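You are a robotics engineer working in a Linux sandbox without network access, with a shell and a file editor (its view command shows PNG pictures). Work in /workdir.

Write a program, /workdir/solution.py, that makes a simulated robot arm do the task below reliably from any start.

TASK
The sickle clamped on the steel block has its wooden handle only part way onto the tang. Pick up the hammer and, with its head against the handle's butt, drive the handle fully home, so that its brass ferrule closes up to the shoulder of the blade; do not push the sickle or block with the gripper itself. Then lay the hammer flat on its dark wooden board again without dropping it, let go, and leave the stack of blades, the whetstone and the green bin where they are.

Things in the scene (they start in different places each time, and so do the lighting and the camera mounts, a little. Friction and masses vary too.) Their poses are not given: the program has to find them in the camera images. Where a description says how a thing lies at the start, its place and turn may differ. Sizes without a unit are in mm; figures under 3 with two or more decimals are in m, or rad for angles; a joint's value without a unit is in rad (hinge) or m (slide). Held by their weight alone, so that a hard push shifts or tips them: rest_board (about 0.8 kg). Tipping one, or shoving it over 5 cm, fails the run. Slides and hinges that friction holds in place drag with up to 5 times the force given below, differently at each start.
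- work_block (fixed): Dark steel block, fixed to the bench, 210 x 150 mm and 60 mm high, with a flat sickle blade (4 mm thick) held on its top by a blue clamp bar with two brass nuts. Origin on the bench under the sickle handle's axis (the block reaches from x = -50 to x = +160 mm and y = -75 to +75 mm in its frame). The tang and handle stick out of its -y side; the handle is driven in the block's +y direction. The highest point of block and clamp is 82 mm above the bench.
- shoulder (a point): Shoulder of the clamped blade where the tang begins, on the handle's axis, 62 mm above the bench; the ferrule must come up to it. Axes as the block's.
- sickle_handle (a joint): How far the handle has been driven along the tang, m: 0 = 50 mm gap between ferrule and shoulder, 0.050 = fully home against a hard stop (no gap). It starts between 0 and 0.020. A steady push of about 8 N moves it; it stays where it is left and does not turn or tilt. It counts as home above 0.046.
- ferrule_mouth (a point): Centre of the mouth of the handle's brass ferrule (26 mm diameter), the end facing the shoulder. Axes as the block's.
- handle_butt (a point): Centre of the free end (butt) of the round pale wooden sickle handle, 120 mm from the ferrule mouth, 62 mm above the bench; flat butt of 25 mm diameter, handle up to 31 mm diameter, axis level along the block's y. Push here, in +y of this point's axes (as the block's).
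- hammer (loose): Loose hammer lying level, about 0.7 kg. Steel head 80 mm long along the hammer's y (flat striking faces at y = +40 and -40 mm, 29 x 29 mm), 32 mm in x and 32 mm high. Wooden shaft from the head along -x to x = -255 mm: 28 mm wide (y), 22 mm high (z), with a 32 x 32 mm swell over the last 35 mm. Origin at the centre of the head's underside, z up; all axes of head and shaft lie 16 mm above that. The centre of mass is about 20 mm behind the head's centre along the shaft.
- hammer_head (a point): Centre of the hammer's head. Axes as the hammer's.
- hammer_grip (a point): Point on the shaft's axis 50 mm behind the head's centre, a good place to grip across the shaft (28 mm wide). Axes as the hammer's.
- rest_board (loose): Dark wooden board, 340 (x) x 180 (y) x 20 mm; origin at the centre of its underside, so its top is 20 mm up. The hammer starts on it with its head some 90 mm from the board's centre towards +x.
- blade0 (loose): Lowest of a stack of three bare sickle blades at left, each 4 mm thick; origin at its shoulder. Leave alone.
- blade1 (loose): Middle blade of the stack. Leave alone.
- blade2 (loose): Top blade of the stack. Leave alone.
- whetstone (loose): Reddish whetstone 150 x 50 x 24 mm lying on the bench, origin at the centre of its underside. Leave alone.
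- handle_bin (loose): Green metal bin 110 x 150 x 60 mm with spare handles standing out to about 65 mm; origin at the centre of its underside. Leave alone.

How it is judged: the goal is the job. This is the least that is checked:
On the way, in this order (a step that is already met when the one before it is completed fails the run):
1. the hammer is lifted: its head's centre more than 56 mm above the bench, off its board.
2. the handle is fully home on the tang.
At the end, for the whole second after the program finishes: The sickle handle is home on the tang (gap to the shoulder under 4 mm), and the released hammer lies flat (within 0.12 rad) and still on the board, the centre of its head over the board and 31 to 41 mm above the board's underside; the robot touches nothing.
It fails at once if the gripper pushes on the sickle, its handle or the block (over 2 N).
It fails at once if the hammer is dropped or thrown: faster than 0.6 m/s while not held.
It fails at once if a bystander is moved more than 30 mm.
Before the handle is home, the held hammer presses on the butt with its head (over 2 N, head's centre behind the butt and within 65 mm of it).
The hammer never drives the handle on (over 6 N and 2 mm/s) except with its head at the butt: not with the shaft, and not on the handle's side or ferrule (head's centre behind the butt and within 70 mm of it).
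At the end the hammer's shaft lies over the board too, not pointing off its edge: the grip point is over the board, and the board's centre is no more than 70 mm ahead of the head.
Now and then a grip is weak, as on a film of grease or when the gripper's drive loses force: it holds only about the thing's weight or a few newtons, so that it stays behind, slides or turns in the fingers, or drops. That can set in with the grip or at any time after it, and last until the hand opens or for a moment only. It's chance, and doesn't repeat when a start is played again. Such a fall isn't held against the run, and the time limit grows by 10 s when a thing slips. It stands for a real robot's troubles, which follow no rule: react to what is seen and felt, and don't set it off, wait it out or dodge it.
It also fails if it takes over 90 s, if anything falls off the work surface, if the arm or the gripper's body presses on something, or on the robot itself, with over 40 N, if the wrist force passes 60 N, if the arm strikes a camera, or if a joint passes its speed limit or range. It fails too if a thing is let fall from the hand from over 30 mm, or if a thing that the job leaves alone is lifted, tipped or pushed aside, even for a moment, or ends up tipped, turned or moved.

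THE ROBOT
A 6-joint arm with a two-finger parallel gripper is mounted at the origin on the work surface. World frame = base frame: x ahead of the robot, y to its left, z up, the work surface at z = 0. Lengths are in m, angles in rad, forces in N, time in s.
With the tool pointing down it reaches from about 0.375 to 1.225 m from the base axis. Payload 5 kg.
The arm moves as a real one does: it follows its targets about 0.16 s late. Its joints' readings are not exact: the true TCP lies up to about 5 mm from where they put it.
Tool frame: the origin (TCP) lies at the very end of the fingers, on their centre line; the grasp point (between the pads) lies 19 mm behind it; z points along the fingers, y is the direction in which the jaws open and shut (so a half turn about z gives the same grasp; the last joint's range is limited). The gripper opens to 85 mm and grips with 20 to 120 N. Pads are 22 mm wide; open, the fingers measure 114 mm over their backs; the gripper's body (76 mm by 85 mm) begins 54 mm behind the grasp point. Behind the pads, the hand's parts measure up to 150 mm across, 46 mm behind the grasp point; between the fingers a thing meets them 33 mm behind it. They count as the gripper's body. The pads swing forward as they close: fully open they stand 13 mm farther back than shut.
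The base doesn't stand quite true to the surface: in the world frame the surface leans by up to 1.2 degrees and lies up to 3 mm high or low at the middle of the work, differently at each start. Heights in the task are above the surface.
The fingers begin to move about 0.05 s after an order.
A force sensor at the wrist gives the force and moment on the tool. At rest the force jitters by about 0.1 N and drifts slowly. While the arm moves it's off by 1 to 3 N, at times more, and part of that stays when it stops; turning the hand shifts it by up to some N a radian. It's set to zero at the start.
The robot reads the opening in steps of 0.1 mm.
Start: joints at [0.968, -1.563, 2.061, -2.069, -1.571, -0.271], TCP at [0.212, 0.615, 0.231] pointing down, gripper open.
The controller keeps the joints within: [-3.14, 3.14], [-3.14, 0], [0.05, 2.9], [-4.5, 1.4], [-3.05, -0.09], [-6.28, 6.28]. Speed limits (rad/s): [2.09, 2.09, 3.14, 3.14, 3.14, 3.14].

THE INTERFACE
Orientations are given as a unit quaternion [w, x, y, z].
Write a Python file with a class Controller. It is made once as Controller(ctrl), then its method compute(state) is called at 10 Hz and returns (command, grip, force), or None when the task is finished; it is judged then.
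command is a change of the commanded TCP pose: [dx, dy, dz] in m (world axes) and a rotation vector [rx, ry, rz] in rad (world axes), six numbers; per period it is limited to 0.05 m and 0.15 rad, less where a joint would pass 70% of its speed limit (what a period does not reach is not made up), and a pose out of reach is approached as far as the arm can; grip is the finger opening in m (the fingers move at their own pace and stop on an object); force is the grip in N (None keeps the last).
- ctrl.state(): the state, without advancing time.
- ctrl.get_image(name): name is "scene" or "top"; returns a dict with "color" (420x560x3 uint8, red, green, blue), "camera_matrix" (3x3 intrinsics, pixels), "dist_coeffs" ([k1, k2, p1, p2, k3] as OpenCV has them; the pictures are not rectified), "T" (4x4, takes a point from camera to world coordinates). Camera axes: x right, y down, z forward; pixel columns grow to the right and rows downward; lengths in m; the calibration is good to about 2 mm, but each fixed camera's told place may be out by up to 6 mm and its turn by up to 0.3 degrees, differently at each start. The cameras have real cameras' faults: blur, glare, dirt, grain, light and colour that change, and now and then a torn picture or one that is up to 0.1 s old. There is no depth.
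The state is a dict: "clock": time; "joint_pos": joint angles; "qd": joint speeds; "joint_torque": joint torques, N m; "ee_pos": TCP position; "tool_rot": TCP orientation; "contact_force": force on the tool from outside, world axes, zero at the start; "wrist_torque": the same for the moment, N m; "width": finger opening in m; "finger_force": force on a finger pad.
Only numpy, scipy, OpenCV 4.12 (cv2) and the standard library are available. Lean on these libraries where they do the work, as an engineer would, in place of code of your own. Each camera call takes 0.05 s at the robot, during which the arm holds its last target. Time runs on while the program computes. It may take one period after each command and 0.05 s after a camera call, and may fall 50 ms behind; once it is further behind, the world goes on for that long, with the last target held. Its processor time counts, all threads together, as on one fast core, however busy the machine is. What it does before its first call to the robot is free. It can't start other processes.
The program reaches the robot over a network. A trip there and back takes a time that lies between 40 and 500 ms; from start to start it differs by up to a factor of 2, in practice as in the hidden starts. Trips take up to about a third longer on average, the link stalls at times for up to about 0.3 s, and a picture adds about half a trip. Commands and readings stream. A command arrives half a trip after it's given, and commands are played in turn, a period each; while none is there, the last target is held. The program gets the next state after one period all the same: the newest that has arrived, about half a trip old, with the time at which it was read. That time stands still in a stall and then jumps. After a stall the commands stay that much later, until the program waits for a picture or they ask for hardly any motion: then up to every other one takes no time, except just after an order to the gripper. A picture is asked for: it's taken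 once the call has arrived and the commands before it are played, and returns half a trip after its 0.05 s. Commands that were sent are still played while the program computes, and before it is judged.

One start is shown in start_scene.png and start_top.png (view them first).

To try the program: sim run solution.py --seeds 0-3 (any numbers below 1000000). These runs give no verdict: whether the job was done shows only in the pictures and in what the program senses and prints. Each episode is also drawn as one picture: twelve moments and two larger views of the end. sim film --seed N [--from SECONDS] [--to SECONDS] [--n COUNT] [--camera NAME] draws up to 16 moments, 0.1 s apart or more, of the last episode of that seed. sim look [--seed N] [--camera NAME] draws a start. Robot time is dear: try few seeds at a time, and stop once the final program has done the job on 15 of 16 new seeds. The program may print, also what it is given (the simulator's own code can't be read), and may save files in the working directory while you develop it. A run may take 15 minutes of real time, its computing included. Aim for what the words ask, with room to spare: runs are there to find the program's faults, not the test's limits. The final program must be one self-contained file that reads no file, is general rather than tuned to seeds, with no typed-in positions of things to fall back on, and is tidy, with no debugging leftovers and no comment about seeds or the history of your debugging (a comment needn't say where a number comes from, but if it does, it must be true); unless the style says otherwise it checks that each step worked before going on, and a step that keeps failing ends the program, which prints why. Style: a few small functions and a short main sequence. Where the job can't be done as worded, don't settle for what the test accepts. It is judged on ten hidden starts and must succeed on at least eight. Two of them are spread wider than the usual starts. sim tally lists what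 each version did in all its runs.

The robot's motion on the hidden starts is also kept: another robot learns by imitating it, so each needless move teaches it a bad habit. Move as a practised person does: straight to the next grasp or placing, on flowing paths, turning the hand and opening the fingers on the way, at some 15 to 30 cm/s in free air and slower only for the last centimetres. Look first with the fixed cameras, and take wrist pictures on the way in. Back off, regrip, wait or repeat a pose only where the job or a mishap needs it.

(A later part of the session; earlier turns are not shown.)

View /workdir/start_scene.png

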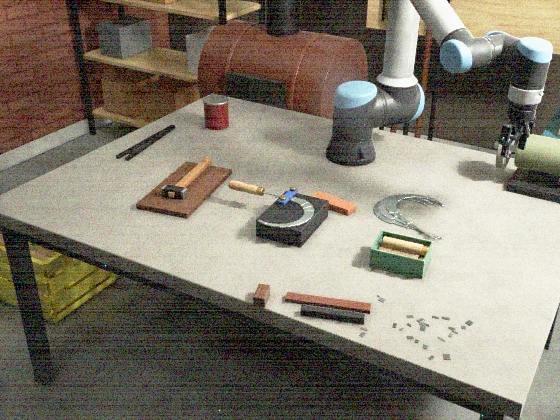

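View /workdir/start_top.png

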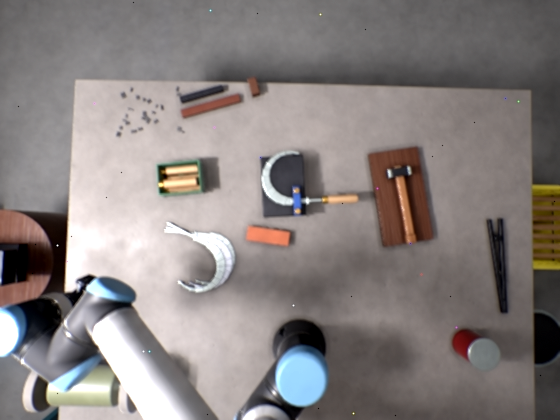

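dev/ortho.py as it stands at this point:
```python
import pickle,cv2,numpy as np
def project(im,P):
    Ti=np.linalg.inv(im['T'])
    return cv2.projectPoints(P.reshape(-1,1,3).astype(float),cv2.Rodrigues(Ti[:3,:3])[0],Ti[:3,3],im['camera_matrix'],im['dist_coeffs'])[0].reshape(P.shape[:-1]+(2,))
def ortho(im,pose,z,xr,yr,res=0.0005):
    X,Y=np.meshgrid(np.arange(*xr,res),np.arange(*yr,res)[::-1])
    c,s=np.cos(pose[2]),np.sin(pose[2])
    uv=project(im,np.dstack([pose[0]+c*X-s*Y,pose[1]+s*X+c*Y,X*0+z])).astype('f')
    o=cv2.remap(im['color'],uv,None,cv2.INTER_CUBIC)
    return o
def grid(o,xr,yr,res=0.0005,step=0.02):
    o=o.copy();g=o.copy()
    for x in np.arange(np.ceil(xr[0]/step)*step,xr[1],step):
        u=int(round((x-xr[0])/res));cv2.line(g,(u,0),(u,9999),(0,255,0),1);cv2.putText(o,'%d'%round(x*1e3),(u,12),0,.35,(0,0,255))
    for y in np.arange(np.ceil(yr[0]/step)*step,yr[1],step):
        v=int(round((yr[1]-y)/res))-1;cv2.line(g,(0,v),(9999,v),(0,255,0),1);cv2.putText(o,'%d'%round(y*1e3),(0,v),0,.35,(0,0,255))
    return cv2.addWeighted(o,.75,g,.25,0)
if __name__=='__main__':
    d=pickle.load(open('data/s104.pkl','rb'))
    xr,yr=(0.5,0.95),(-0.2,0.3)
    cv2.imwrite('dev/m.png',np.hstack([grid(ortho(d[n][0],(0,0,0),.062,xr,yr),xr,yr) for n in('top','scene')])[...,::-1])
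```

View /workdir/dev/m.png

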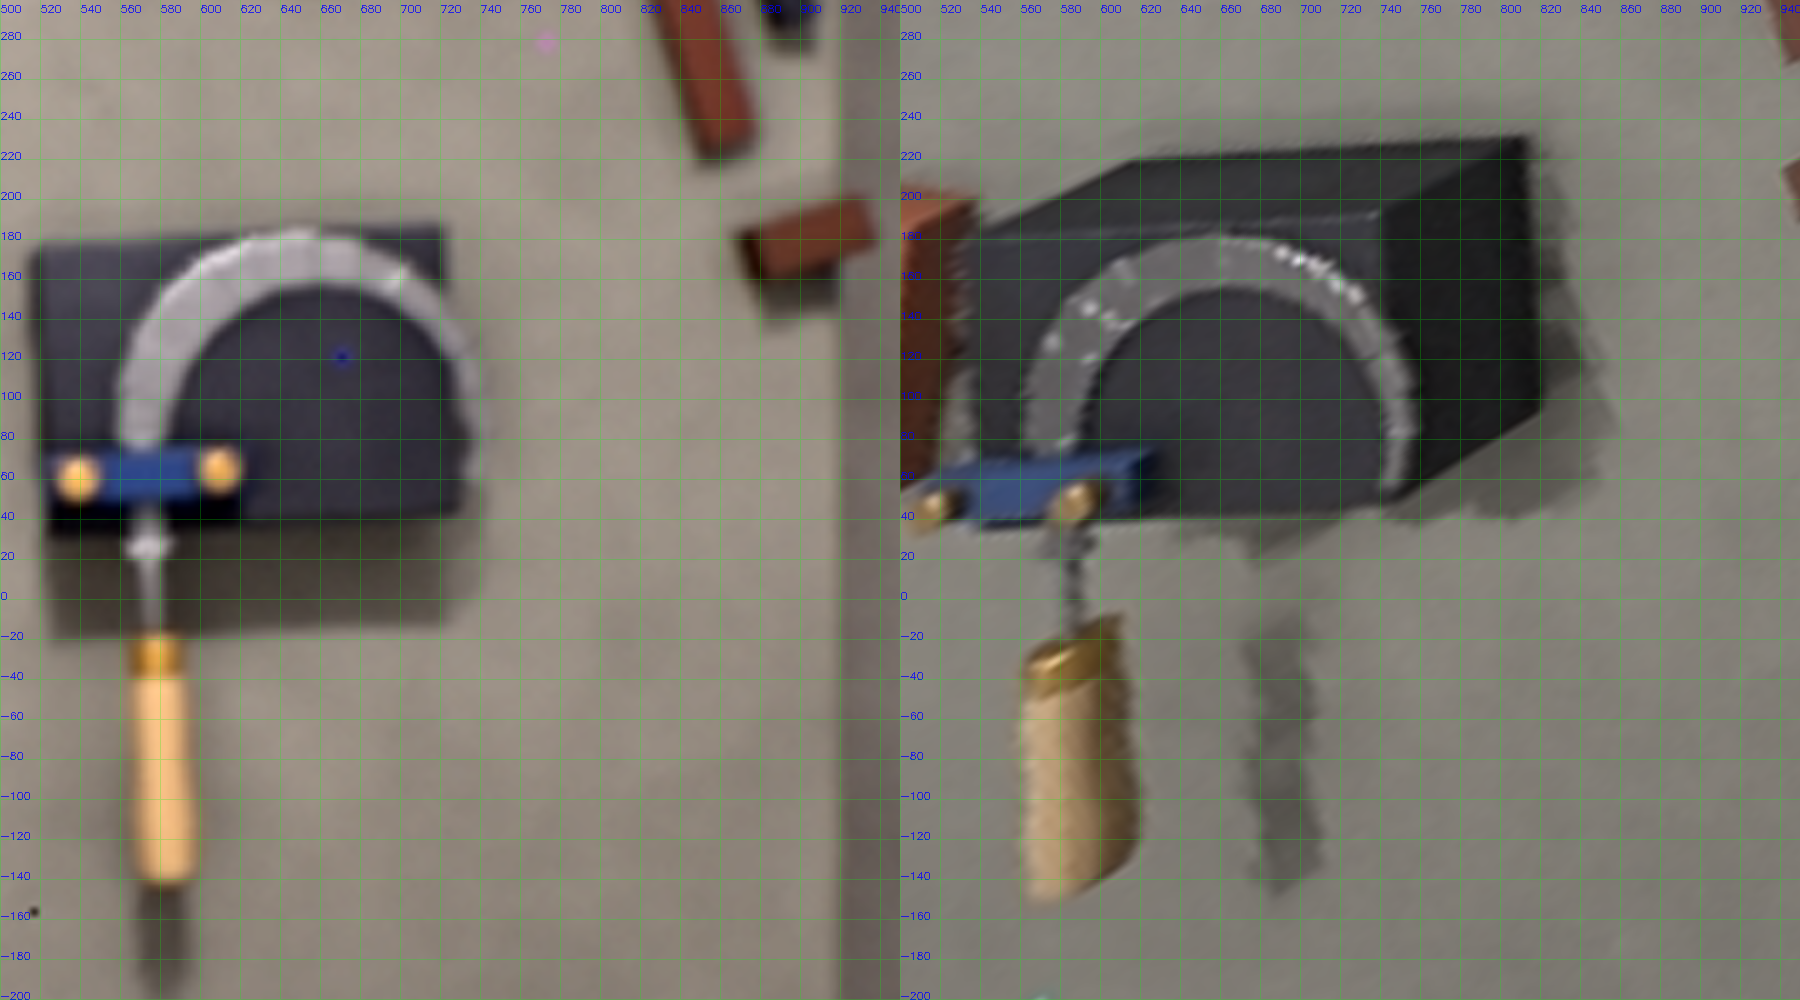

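```bash
cd /workdir; cat > dev/vision.py <<'E'
import cv2
import numpy as np
from scipy.optimize import least_squares
from scipy.spatial.transform import Rotation

cv2.setNumThreads(1)

# ---------------------------------------------------------------- shapes
# A shape is a list of (material, corner points of a convex part), lowest part first.

COLOURS = dict(bench=(150, 148, 142), board=(85, 48, 36), shaft=(205, 130, 75), steel=(45, 47, 50),
               face=(140, 140, 145), blade=(190, 190, 195), clamp=(50, 80, 160), brass=(215, 155, 65),
               handle=(235, 185, 115))
AXIS_HEIGHT = 0.062     # sickle handle's axis above the bench
HANDLE_LENGTH = 0.120
SHOULDER_Y = -0.085     # in the block's frame
BOARD_TOP = 0.020


def box(x, y, z):
    return np.array([(a, b, c) for a in x for b in y for c in z]) / 1000


def rod(*sections):
    """A round part on the sickle handle's axis, from (y, radius) sections in mm."""
    turn = np.linspace(0, 2 * np.pi, 12, endpoint=False)
    return np.array([(r * np.cos(a), y, r * np.sin(a)) for y, r in sections for a in turn]) / 1000 + (0, 0, AXIS_HEIGHT)


def blade_parts():
    turn = np.radians(np.linspace(195, -22, 10))
    ray = np.c_[np.cos(turn), np.sin(turn), 0 * turn]
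    outer = (0.080, -0.019, 0.064) + 0.093 * ray
    inner = (0.086, -0.023, 0.064) + 0.072 * ray
    return [("blade", np.r_[outer[i:i + 2], inner[i:i + 2]]) for i in range(9)]


BOARD = [("board", box((-170, 170), (-90, 90), (0, 20)))]
HAMMER = [("shaft", box((-220, -16), (-14, 14), (8, 24))), ("shaft", box((-255, -220), (-16, 16), (4, 28))),
          ("face", box((-14.5, 14.5), (-40, 40), (2, 30))), ("steel", box((-16, 16), (-31, 31), (0, 32)))]
BLOCK = ([("steel", box((-50, 160), (-75, 75), (0, 60)))] + blade_parts()
         + [("clamp", box((-48, 48), (-60, -34), (64, 74)))]
         + [("brass", box((x - 8, x + 8), (-55, -39), (74, 82))) for x in (-35, 35)])
HANDLE = [("brass", rod((0, 13), (-20, 13))), ("handle", rod((-20, 13), (-90, 15.5), (-114, 15), (-120, 12.5)))]


def rot_z(yaw):
    return Rotation.from_rotvec((0, 0, yaw)).as_matrix()


def placed(shape, pose):
    """The shape moved to pose = (x, y, z, yaw)."""
    turn = rot_z(pose[3])
    return [(material, points @ turn.T + pose[:3]) for material, points in shape]


def sickle(gap):
    return BLOCK + placed(HANDLE, (0, SHOULDER_Y - gap, 0, 0))


# ---------------------------------------------------------------- seeing

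def project(picture, points):
    to_camera = np.linalg.inv(picture["T"])
    return cv2.projectPoints(points.reshape(-1, 1, 3), cv2.Rodrigues(to_camera[:3, :3])[0], to_camera[:3, 3],
                             picture["camera_matrix"], picture["dist_coeffs"])[0].reshape(-1, 2)


def paint(canvas, shape, pixels, colour_of):
    """Fill each part's outline; pixels are the canvas positions of all the shape's points."""
    ends = np.cumsum([len(points) for _, points in shape])
    for (material, _), part in zip(shape, np.split(np.rint(pixels * 16).astype(np.int32), ends[:-1])):
        cv2.fillConvexPoly(canvas, cv2.convexHull(part), colour_of[material], shift=4)
    return canvas


def corners(shape):
    return np.vstack([points for _, points in shape])


def tones(rgb):
    """Brightness, warmth and redness; brightness counts least, as shadows and glare change it most."""
    return np.float32(rgb) @ np.float32([[0.15, 1, 0.5], [0.15, 0, -1], [0.15, -1, 0.5]])


def search(picture, shape, ground, height, centre, reach):
    """Rough pose of a shape near centre, by template matching in a plan view at the given height."""
    cell = 0.006
    size = 2 * int((reach + 0.18) / cell)
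    origin = np.asarray(centre[:2]) - size * cell / 2
    ...
E
cat > dev/t0.py <<'E'
import sys;sys.path.insert(0,'dev')
from ortho import *
import glob
P=[]
for f in sorted(glob.glob('data/s*.pkl')):
    d=pickle.load(open(f,'rb'))
    P.append(ortho(d['top'][0],(0,0,0),.0,(0.1,1.1),(-.9,.9),res=.004))
cv2.imwrite('dev/m.png',np.hstack([grid(np.mean(P,0).astype('uint8'),(0.1,1.1),(-.9,.9),.004,.1)]+P[:4]).repeat(2,0).repeat(2,1)[...,::-1])
E
python3 dev/t0.py
```

View /workdir/dev/m.png

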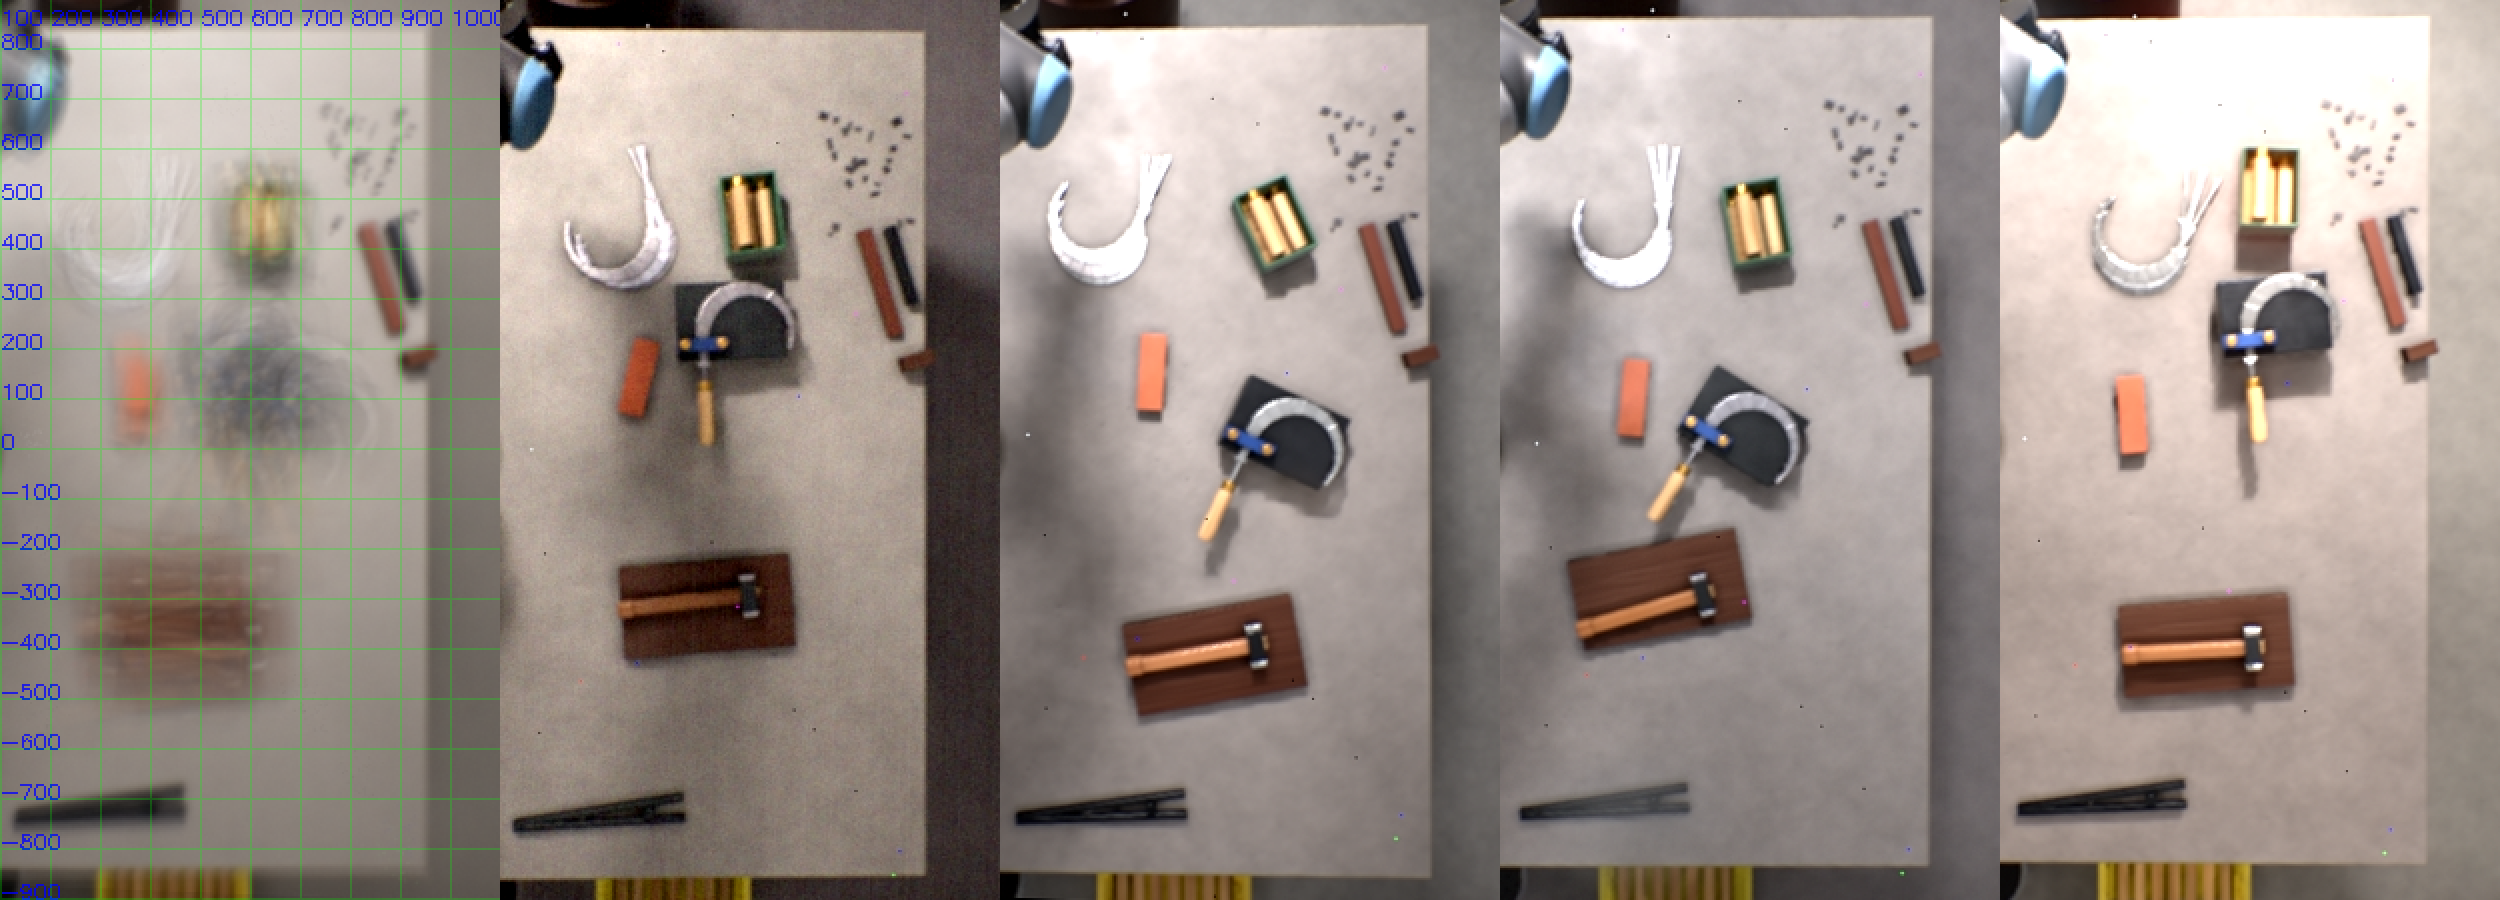

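```bash
cd /workdir; python3 - <<'E'
t=open('dev/vision.py').read()
t=t[:t.index('def search(')]
t+='''def plan_view(picture, height):
    """The bench seen from straight above, at the given height, white-balanced."""
    x, y = np.mgrid[BENCH[0]:BENCH[1]:CELL, BENCH[2]:BENCH[3]:CELL]
    pixels = project(picture, np.dstack([x, y, np.full_like(x, height)])).reshape(*x.shape, 2)
    view = cv2.remap(cv2.GaussianBlur(picture["color"], (0, 0), 0.8), np.float32(pixels), None, cv2.INTER_LINEAR)
    return tones(view * (COLOURS["bench"] / np.median(view, axis=(0, 1))))


def search(view, shape, near=None):
    """Rough (x, y, 0, yaw) of a shape in a plan view, and the match's score; near = (place, distance)."""
    x, y = np.mgrid[BENCH[0]:BENCH[1]:CELL, BENCH[2]:BENCH[3]:CELL]
    best = (-1, None)
    for yaw in np.radians(np.arange(0, 360, 8)):
        turned = placed(shape, (0, 0, 0, yaw))
        cells = corners(turned)[:, :2] / CELL
        low = np.floor(cells.min(0)) - 2
        canvas = np.full((*(cells.max(0) - low + 4).astype(int), 3), COLOURS["bench"], np.uint8)
        template = tones(cv2.GaussianBlur(paint(canvas, turned, (cells - low)[:, ::-1], COLOURS), (0, 0), 1))
        score = cv2.matchTemplate(view, template, cv2.TM_CCOEFF_NORMED)
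        place = (np.dstack(np.indices(score.shape)) - low) * CELL + BENCH[::2]
        if near is not None:
            score[np.linalg.norm(place - near[0][:2], axis=2) > near[1]] = -1
        peak = np.unravel_index(score.argmax(), score.shape)
        if score[peak] > best[0]:
            best = (score[peak], np.r_[place[peak], 0, yaw])
    return best[1], best[0]


def fit(picture, shape_at, steps, behind=(), dbg=None):
    """Adjust the parameters of shape_at(parameters), from zero, until its drawing matches the picture.

    steps: for each parameter a change of about a millimetre; behind: shapes that lie under or behind it.
    Returns the parameters and the share of the picture's contrast that the drawing explains.
    """
    fine = 3
    steps, behind = np.array(steps), list(behind)
    start = shape_at(0 * steps)
    pixels = project(picture, corners(start))
    low = np.maximum(pixels.min(0).astype(int) - 8, 0)
    high = pixels.max(0).astype(int) + 9
    seen = tones(picture["color"][low[1]:high[1], low[0]:high[0]])
    size = seen.shape[1::-1]
    labels = {material: i for i, material in enumerate(COLOURS)}

    def draw(shape, colour_of, depth):
        canvas = np.full((size[1] * fine, size[0] * fine, depth), colour_of["bench"], np.uint8)
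        return paint(canvas, shape, (project(picture, corners(shape)) - low + 0.5) * fine - 0.5, colour_of)

    def misfit(x):
        drawn = cv2.resize(draw(behind + shape_at(x * steps), colours, 3), size, interpolation=cv2.INTER_AREA)
        return (tones(cv2.GaussianBlur(drawn, (0, 0), 0.9)) - seen)[area].ravel()

    x = np.zeros(len(steps))
    for _ in range(2):
        shape = shape_at(x * steps)
        area = cv2.dilate(draw(shape, labels, 1)[1::fine, 1::fine, 0], np.ones((9, 9))) > 0
        label = draw(behind + shape, labels, 1)[1::fine, 1::fine, 0]
        rgb = picture["color"][low[1]:high[1], low[0]:high[0]]
        colours = {m: np.median(rgb[area & (label == i)], axis=0).tolist() if (area & (label == i)).any() else COLOURS[m]
                   for m, i in labels.items()}
        slope = lambda x: np.column_stack([(misfit(x + d) - misfit(x - d)) / 2 for d in np.eye(len(x))])
        x = least_squares(misfit, x, slope, loss="soft_l1", f_scale=10, max_nfev=5, ftol=3e-3, method='dogbox').x
    return x * steps, 1 - np.mean(misfit(x) ** 2) / seen[area].var(0).mean()
'''
t=t.replace('BOARD_TOP = 0.020\n','BOARD_TOP = 0.020\nBENCH = (0.05, 0.98, -0.75, 0.55)\nCELL = 0.007\n')
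t=t.replace('''        slope = lambda x: np.column_stack([(misfit(x + d) - misfit(x - d)) / 2 for d in np.eye(len(x))])
        x = least_squares(misfit, x, slope, loss="soft_l1", f_scale=10, max_nfev=5, ftol=3e-3, method='dogbox').x
''','''        slope = np.column_stack([(misfit(x + d) - misfit(x - d)) / 2 for d in np.eye(len(x))])
        for _ in range(4):
            error = misfit(x)
            weight = (1 + (error / 15) ** 2) ** -0.25
            x -= np.linalg.lstsq(slope * weight[:, None], error * weight)[0]
''').replace('for _ in range(2):','for _ in range(3):')
open('dev/vision.py','w').write(t)
E
cat > dev/t1.py <<'E'
import sys;sys.path.insert(0,'dev')
from vision import *
import glob,pickle,time
np.set_printoptions(precision=1,suppress=True,linewidth=200)
S=(.001,.001,.008)
def mv(p,d): return p+(d[0],d[1],0,d[2])
R={};ims=[]
for f in sorted(glob.glob('data/s*.pkl')):
    d=pickle.load(open(f,'rb'));top=d['top'][0];sc=d['scene'][0]
    t0=time.process_time()
    b,sb=search(plan_view(top,.02),BOARD)
    h,sh=search(plan_view(top,.045),HAMMER,(b,.2));h[2]=.02
    k,sk=search(plan_view(top,.062),sickle(.04))
    t1=time.process_time()
    r=[]
    for im in (top,sc,d['top'][1]):
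        e,qh=fit(im,lambda e:placed(HAMMER,mv(h,e)),S,placed(BOARD,b));h2=mv(h,e)
        e,qb=fit(im,lambda e:placed(BOARD,mv(b,e))+placed(HAMMER,h2),S);b2=mv(b,e)
        e,qk=fit(im,lambda e:placed(sickle(.04+e[3]),mv(k,e)),S+(.001,));k2=mv(k,e);g=.04+e[3]
        r.append((b2,h2,k2,g))
        if im is top: t2=time.process_time();b,h,k=b2,h2,k2;q=(qb,qh,qk)
        if im is sc: q2=(qb,qh,qk)
    R[f]=r
    print(f[6:9],'%.2f %.2f %.2f'%(sb,sh,sk),'|%.2f %.2f %.2f'%q,'|%.2f %.2f %.2f'%q2,'t %.2f %.2f'%(t1-t0,t2-t1),*[((r[1][i]-r[0][i])*1e3)[[0,1,3]] for i in range(3)],np.array([x[3] for x in r])*1e3,((r[2][1]-r[0][1])*1e3)[[0,1,3]])
    o=cv2.resize(top['color'],None,fx=2,fy=2,interpolation=cv2.INTER_CUBIC)
    for m,p in placed(BOARD,b)+placed(HAMMER,h)+placed(sickle(r[0][3]),k):
        cv2.polylines(o,[cv2.convexHull(np.int32((project(top,p)*2+.5)*16))],True,(0,255,0),1,cv2.LINE_AA,4)
    ims.append(o[200:580,400:920])
pickle.dump(R,open('dev/R.pkl','wb'))
cv2.imwrite('dev/m.png',np.vstack([np.hstack(ims[i:i+4]) for i in range(0,24,4)])[...,::-1])
E
OMP_NUM_THREADS=1 OPENBLAS_NUM_THREADS=1 python3 dev/t1.py
```

View /workdir/dev/m.png

```text
100 0.83 0.59 0.75 |0.76 0.81 0.78 |0.75 0.76 0.53 t 3.64 0.35 [-6.7  7.5 -2.3] [-11.7   3.7  -0.3] [ -2.6  10.  -14.4] [30.5 31.2 30.8] [0.  0.2 1.5]
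101 0.78 0.69 0.82 |0.83 0.83 0.81 |0.85 0.83 0.74 t 3.62 0.38 [-3.5 -6.9 -5.3] [-2.4 -5.6 17.8] [ 2.3 -3.8 -2.4] [43.  43.1 42.8] [0.3 0.3 1.6]
102 0.77 0.72 0.68 |0.80 0.90 0.80 |0.63 0.84 0.72 t 3.79 0.37 [7.6 7.3 6. ] [-40.6  -9.2   1.3] [ 0.7 -0.7  0.3] [35.6 34.4 35.4] [-0.2 -0.5  2.8]
103 0.74 0.66 0.67 |0.77 0.78 0.72 |0.81 0.80 0.76 t 3.83 0.35 [  8.2 -11.6 -11.9] [  8.6 -16.  -20. ] [  7.1 -14.   -9.6] [32.6 20.5 32.6] [ 0.7 -0.2 -1.9]
104 0.78 0.69 0.83 |0.82 0.84 0.85 |0.85 0.85 0.70 t 3.92 0.37 [ 8.4  1.8 -4.5] [12.7 -0.5  5.7] [  9.7   1.1 -16.8] [41.3 40.2 41.1] [0.1 0.5 3. ]
105 0.72 0.74 0.73 |0.85 0.85 0.72 |0.54 0.14 0.37 t 3.55 0.31 [-26.4 -28.5   7.6] [ -18.2  -24.3 -136.8] [-11.6 -18.    9.7] [42.7 26.9 42.7] [0.2 0.2 1.3]
106 0.83 0.60 0.78 |0.70 0.81 0.77 |0.75 0.85 0.79 t 3.69 0.35 [1.8 0.1 1.3] [-34.6  -8.9   8.5] [-6.  -4.6  7. ] [29.8 31.2 29.8] [-0.  -0.1  0.1]
107 0.80 0.61 0.76 |0.69 0.76 0.83 |0.74 0.74 0.76 t 3.69 0.33 [ 7.   3.9 13.6] [ 4.   2.8 35.9] [ 12.8   9.5 -24.5] [38.9 43.1 38.8] [-0.2 -0.2 -1.2]
108 0.80 0.53 0.82 |0.78 0.82 0.83 |0.84 0.83 0.84 t 3.74 0.35 [-20.9  -0.4  -8.2] [-18.7  -2.7  12.2] [-23.7  -4.3 -14.1] [44.7 45.2 44.5] [ 0.3 -0.2 -1.5]
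109 0.76 0.74 0.81 |0.83 0.79 0.77 |0.86 0.84 0.82 t 3.26 0.32 [-12.6  12.7  -7.5] [-14.3  11.1   3.3] [  0.3  14.4 -55.3] [39.8 39.7 37.7] [-1.7 -0.1  1. ]
110 0.82 0.67 0.79 |0.85 0.85 0.79 |0.66 0.56 0.52 t 3.74 0.37 [16.7 22.7 -2.5] [-9.1  7.2 14.7] [ 24.1  13.4 -32.9] [ 44.3 -16.8  44.7] [-0.4  0.8 -6.7]
111 0.78 0.69 0.76 |0.83 0.86 0.84 |0.78 0.75 0.67 t 3.70 0.34 [-3.7  6.2  5. ] [-16.   -2.1  26.2] [  2.1   8.9 -28.3] [33.1 34.7 33. ] [ 1.  -0.6  5.6]
112 0.78 0.75 0.84 |0.73 0.85 0.84 |0.70 0.85 0.80 t 3.77 0.35 [ -2.6 -15.    0.1] [-39.1 -15.9 -21. ] [  5.  -11.3 -26. ] [47.5 37.7 47.6] [ 0.7  1.2 -7.4]
113 0.78 0.66 0.76 |0.84 0.87 0.79 |0.84 0.89 0.63 t 3.34 0.35 [-1.3 -0.  11.6] [-2.4 -0.3 23.2] [ -9.1  -5.6 -12.2] [41.2 38.2 41. ] [-0.3 -0.3 -2.9]
114 0.81 0.63 0.75 |0.58 0.84 0.79 |0.57 0.57 0.68 t 4.05 0.38 [-4.   9.2 -3.4] [-42.8   2.9  -6.3] [  3.9  11.6 -43.7] [36.3 39.  36.4] [-0.3 -0.5  3.2]
115 0.74 0.71 0.80 |0.77 0.85 0.78 |0.87 0.88 0.72 t 3.88 0.35 [  3.2 -11.8   4.3] [  1.6 -15.3   7.3] [ 12.9  -6.6 -29.2] [47.1 48.8 47.4] [-0.2  0.2  2.5]
116 0.72 0.81 0.71 |0.83 0.86 0.63 |0.83 0.76 0.71 t 3.75 0.37 [ 2.4 -4.8 -0.4] [ -7.3 -10.   12.7] [ -1.2  -4.6 -15.6] [41.9 39.9 41.5] [ 0.2  0.5 -3. ]
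117 0.76 0.69 0.80 |0.33 0.16 0.80 |0.44 0.44 0.61 t 4.15 0.39 [ 1.2  1.2 11.7] [  -3.4    3.  -152.4] [-7.9 -7.3 -0.9] [38.5 40.7 38.1] [ 1.4 -6.6 -0.4]
118 0.78 0.61 0.67 |0.78 0.79 0.64 |0.80 0.76 0.41 t 4.25 0.34 [ 5.9  0.2 12.6] [ 7.7 -0.1 30.7] [-1.2 -8.4  9.8] [39.6 37.7 39.9] [ 0.3 -0.1 -0.9]
119 0.81 0.68 0.77 |0.85 0.86 0.79 |0.67 0.41 0.72 t 4.21 0.38 [ -5.6 -15.3  -1.5] [  -7.4   -3.6 -196.9] [-10.7 -15.6  -5.3] [34.7 33.9 34.5] [-0.   0.1 -0.3]
120 0.85 0.68 0.83 |0.79 0.77 0.78 |0.88 0.78 0.78 t 4.02 0.38 [-3.2  5.1 -2.1] [ 2.4  7.1 21.8] [ 10.4  10.5 -40.4] [36.3 38.2 37.1] [ 0.2  0.  -0. ]
121 0.83 0.71 0.81 |0.80 0.86 0.82 |0.81 0.73 0.58 t 3.91 0.37 [ 8.3 17.8 13.8] [ 8.6 19.5 13.3] [ 1.6 13.3 -6.2] [36.  37.  36.6] [ 0.3 -0.4 -2.6]
122 0.75 0.69 0.69 |0.82 0.83 0.79 |0.73 0.70 0.59 t 3.56 0.35 [11.8 12.8 -6.1] [-2.2  6.5  7. ] [16.9 10.3 11.4] [32.1 38.7 32.5] [-0.3 -0.4  2. ]
123 0.74 0.60 0.77 |0.57 0.67 0.77 |0.72 0.72 0.60 t 3.65 0.34 [ -0.4   1.  -13.2] [-17.4  -5.9   0.1] [-10.7  -2.7  -3. ] [48.  47.4 48.5] [ 0.1 -1.5  8.4]
```

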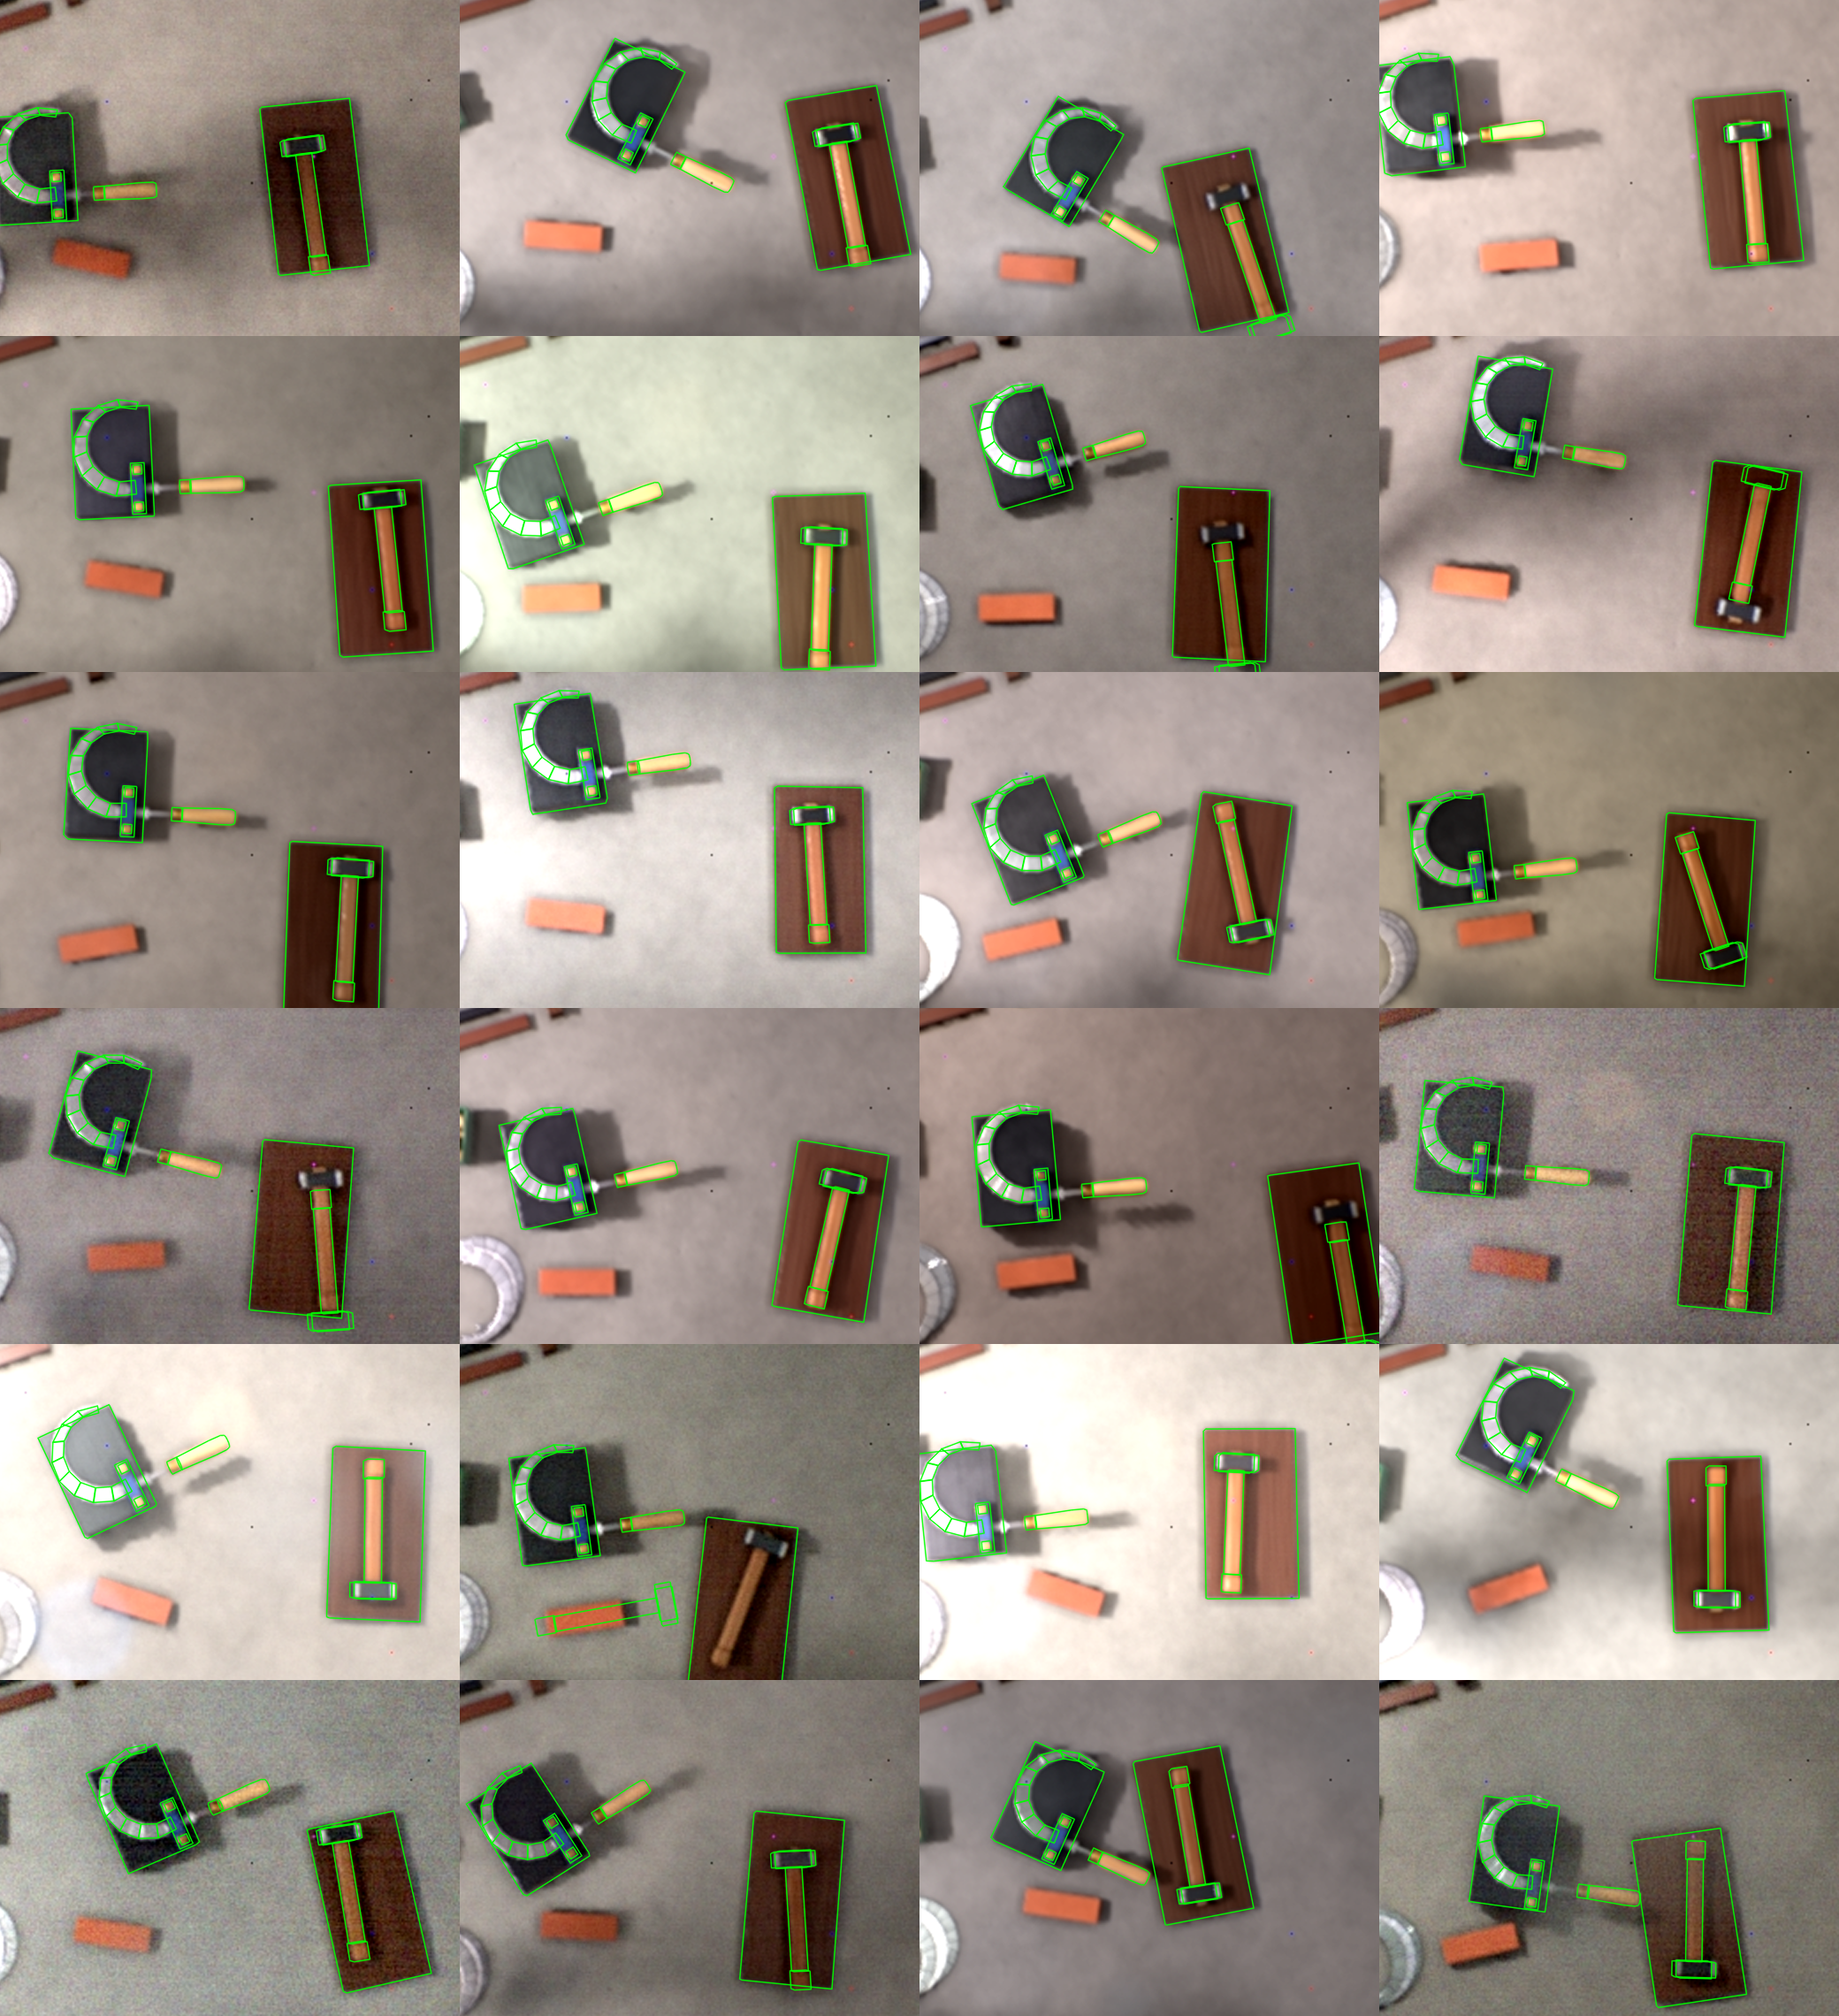

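```bash
cd /workdir; python3 - <<'E'
t=open('dev/vision.py').read()
a=t.index('def plan_view(');b=t.index('def fit(')
t=t[:a]+'''def plan_view(picture, height, centre, reach):
    """The bench around centre as seen from straight above, white-balanced; and each cell's place."""
    places = np.dstack(np.mgrid[-reach:reach:CELL, -reach:reach:CELL]) + centre[:2]
    pixels = project(picture, np.dstack([places, np.full(places.shape[:2], height)])).reshape(places.shape)
    view = cv2.remap(cv2.GaussianBlur(picture["color"], (0, 0), 0.8), np.float32(pixels), None, cv2.INTER_LINEAR,
                     borderMode=cv2.BORDER_REPLICATE)
    return tones(view * (COLOURS["bench"] / np.median(picture["color"][::4, ::4], axis=(0, 1)))), places


def search(view, places, shape, ground, yaws):
    """Rough (x, y, 0, yaw) of a shape lying on the given material, by template matching in a plan view."""
    matches = []
    for yaw in yaws:
        turned = placed(shape, (0, 0, 0, yaw))
        cells = corners(turned)[:, :2] / CELL
        low = np.floor(cells.min(0)) - 2
        canvas = np.full((*(cells.max(0) - low + 4).astype(int), 3), COLOURS[ground], np.uint8)
        template = tones(cv2.GaussianBlur(paint(canvas, turned, (cells - low)[:, ::-1], COLOURS), (0, 0), 1))
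        _, score, _, (j, i) = cv2.minMaxLoc(cv2.matchTemplate(view, template, cv2.TM_CCOEFF_NORMED))
        matches.append((score, *(places[i, j] - low * CELL), 0, yaw))
    return np.array(max(matches)[1:]), max(matches)[0]


'''+t[b:]
t=t.replace('CELL = 0.007','CELL = 0.008')
open('dev/vision.py','w').write(t)
t=open('dev/t1.py').read()
a=t.index("    b,sb=");b=t.index("    t1=")
t=t[:a]+'''    Y=np.radians(np.arange(0,360,8))
    v=plan_view(top,.04,(.5,-.1),.6)
    b,sb=search(*v,BOARD,'bench',Y[:23])
    k,sk=search(*v,sickle(.04),'bench',Y)
    v,pl=plan_view(top,.045,b,.26)
    ins=(np.abs((pl-b[:2])@rot_z(b[3])[:2,:2])<(.165,.085)).all(2)
    v[~ins]=np.median(v[ins],axis=0)
    h,sh=search(v,pl,HAMMER,'board',Y);h[2]=.02
'''+t[b:]
open('dev/t1.py','w').write(t)
E
OMP_NUM_THREADS=1 OPENBLAS_NUM_THREADS=1 python3 -m cProfile -s tottime dev/t1.py | head -45
```

```text
100 0.84 0.79 0.71 |0.76 0.81 0.78 |0.75 0.76 0.53 t 2.32 0.37 [-6.8  7.2 -4.8] [-11.    4.5   3.7] [ -3.2   9.7 -13.6] [30.3 31.  30.8] [ 1.  -0.4 -3. ]
101 0.76 0.86 0.79 |0.83 0.83 0.81 |0.85 0.84 0.74 t 2.18 0.38 [ -2.8  -7.3 -10.8] [-2.  -7.6  5.5] [ 3.4 -3.7 -9.9] [42.8 44.9 42.5] [-0.7  0.7  4.6]
102 0.75 0.85 0.69 |0.86 0.87 0.80 |0.72 0.83 0.73 t 2.15 0.40 [ 4.1  7.  -6.1] [10.1  6.9 11.8] [ 1.3 -0.7 -4.2] [35.  34.3 35.8] [-0.1  0.7  6.6]
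103 0.74 0.82 0.65 |0.76 0.79 0.71 |0.81 0.80 0.76 t 1.94 0.25 [  8.6 -12.2 -12.1] [  8.5 -12.5   5.6] [  7.1 -14.1  -9.2] [33.1 19.7 33.1] [ 0.  -0.  -0.1]
104 0.79 0.85 0.81 |0.81 0.83 0.85 |0.85 0.85 0.70 t 2.02 0.20 [ 7.7  0.4 -8.1] [12.6 -2.1 -6.6] [  9.1   1.1 -14.7] [41.  40.9 41.1] [ 0.2 -0.3 -2.5]
105 0.74 0.84 0.71 |0.85 0.85 0.73 |0.53 0.14 0.38 t 1.94 0.32 [-26.3 -28.4   7.3] [ -19.9  -30.  -187.2] [-11.8 -17.5   4.9] [42.5 28.1 42.6] [-0.1 -0.2 -1.7]
106 0.81 0.72 0.78 |0.77 0.76 0.77 |0.82 0.76 0.79 t 1.83 0.35 [ 3.1 -1.1 27.3] [ 6.6 -2.2 15. ] [-5.9 -4.5  6.2] [29.8 31.1 30.2] [ 0.5 -0.1 -0.4]
107 0.80 0.81 0.78 |0.79 0.81 0.82 |0.76 0.71 0.76 t 1.67 0.20 [ 6.   3.1 20.4] [ -9.1   6.7 -38.5] [ 12.7   9.2 -18.2] [38.7 41.7 39. ] [ 0.2  0.2 -2.5]
108 0.77 0.75 0.80 |0.78 0.82 0.83 |0.85 0.83 0.84 t 1.70 0.20 [-18.9  -0.  -19. ] [-19.   -3.2   8.8] [-23.6  -4.2 -13.1] [44.6 44.1 44.7] [-0.1 -0.1 -0.7]
109 0.78 0.82 0.78 |0.82 0.79 0.77 |0.86 0.83 0.83 t 1.69 0.19 [-12.5  13.  -11.2] [-15.    8.9  -8. ] [  0.5  14.7 -56.1] [39.7 40.2 37.9] [-1.9 -0.1  0.6]
110 0.83 0.87 0.78 |0.85 0.84 0.79 |0.67 0.57 0.52 t 1.67 0.21 [18.9 20.4 13.1] [-8.9  7.3 13.8] [ 24.2  12.8 -28.2] [ 44.8 -15.1  44.8] [-0.2 -0.7  3.9]
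111 0.78 0.84 0.74 |0.81 0.85 0.84 |0.77 0.75 0.67 t 1.77 0.27 [-4.3  6.   6.5] [-16.9  -2.3  25.3] [  1.7   8.9 -28.9] [33.  34.7 32.9] [ 0.3 -0.9  5.4]
112 0.77 0.76 0.83 |0.82 0.81 0.84 |0.76 0.82 0.80 t 2.17 0.36 [ -2.7 -16.1   8.1] [ -2.  -17.    0.6] [  5.1 -11.2 -27.2] [47.4 39.7 47.7] [ 0.3 -0.4 -4.1]
113 0.80 0.85 0.76 |0.85 0.88 0.78 |0.84 0.88 0.63 t 2.18 0.37 [-2.1  0.3 12.4] [-1.6 -0.4 23.3] [ -9.1  -5.3 -15.1] [41.  39.3 41. ] [-0.  -0.   0.2]
114 0.81 0.78 0.75 |0.64 0.80 0.79 |0.81 0.74 0.68 t 1.90 0.20 [-3.3  9.1 -3.9] [-1.2  7.7 -8.3] [  4.1  11.7 -47.2] [36.3 39.7 36.3] [0.5 0.2 1. ]
115 0.74 0.86 0.78 |0.77 0.83 0.78 |0.87 0.88 0.72 t 2.09 0.21 [  3.6 -11.9   8.1] [  2.2 -12.8  21.6] [ 13.   -6.9 -28.8] [47.3 47.5 47.5] [-0.4  0.1  1.9]
116 0.72 0.90 0.70 |0.83 0.86 0.64 |0.83 0.76 0.71 t 1.65 0.23 [ 0.9 -3.5 -8.7] [-7.2 -8.6  5. ] [ -0.8  -4.6 -18.6] [42.  39.7 41.8] [  0.2   1.3 -11.4]
117 0.75 0.78 0.79 |0.76 0.79 0.80 |0.68 0.80 0.61 t 2.08 0.30 [ 1.5 -2.5 34.8] [ 1.1 -2.6 29.4] [-8.  -7.2 -4.2] [38.3 41.1 38.3] [0.2 0.3 2.7]
118 0.78 0.79 0.63 |0.77 0.79 0.63 |0.79 0.77 0.41 t 1.87 0.23 [ 1.5 -0.4 14.1] [ 7.3 -1.7 18.1] [-0.6 -8.6  5.9] [39.7 37.2 39.8] [0.1 0.3 0.7]
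119 0.82 0.82 0.76 |0.85 0.85 0.79 |0.71 0.50 0.72 t 1.66 0.20 [ -5.4 -15.3   1.3] [  -4.4   -2.2 -174.5] [-10.7 -15.3  -5.2] [34.6 33.5 34.6] [-0.1 -0.2  0.9]
120 0.84 0.83 0.82 |0.79 0.78 0.78 |0.88 0.78 0.78 t 1.79 0.20 [-3.   4.9 -1.6] [ 1.5  6.6 20.6] [ 10.3  10.7 -40.6] [35.9 38.2 36.8] [-0.5  0.2  0.6]
121 0.84 0.78 0.80 |0.79 0.83 0.81 |0.81 0.73 0.59 t 1.67 0.20 [ 6.3 16.8 14. ] [ 8.7 19.5 18.3] [ 1.7 13.2 -4.9] [36.1 34.9 36.9] [ 0.7 -0.3 -2.1]
122 0.77 0.80 0.68 |0.81 0.83 0.78 |0.72 0.70 0.59 t 1.80 0.19 [11.3 12.1 -3.1] [-0.7  7.3  4. ] [16.9 10.4 12.9] [32.4 36.  32.5] [-0.3  0.2 -2.1]
123 0.75 0.62 0.74 |0.58 0.67 0.77 |0.72 0.71 0.60 t 1.80 0.24 [-3.1  0.1 -9.2] [-15.5  -4.8  -7.8] [-10.8  -2.8  -3.9] [48.1 47.4 48.4] [ 0.3 -2.  14.5]
         2684497 function calls (2667918 primitive calls) in 65.627 seconds

   Ordered by: internal time

   ncalls  tottime  percall  cumtime  percall filename:lineno(function)
     2712   42.766    0.016   42.766    0.016 {matchTemplate}
    11184    3.828    0.000    3.866    0.000 numeric.py:324(full)
     9168    2.562    0.000    2.562    0.000 {projectPoints}
     2592    1.590    0.001    1.705    0.001 _linalg.py:2442(lstsq)
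     7152    1.502    0.000    1.502    0.000 {resize}
     9888    1.293    0.000    1.293    0.000 {GaussianBlur}
     7128    1.096    0.000   13.624    0.002 vision.py:131(misfit)
     9168    0.924    0.000    0.924    0.000 {Rodrigues}
      216    0.887    0.004   17.806    0.082 vision.py:111(fit)
    16368    0.767    0.000    1.329    0.000 vision.py:53(placed)
    10104    0.687    0.000    0.687    0.000 vision.py:83(tones)
    93936    0.654    0.000    0.654    0.000 {fillConvexPoly}
    16392    0.563    0.000    0.563    0.000 vision.py:49(rot_z)
        1    0.480    0.480    0.480    0.480 {imwrite}
       72    0.376    0.005   44.773    0.622 vision.py:97(search)
    11136    0.356    0.000    2.302    0.000 vision.py:71(paint)
```

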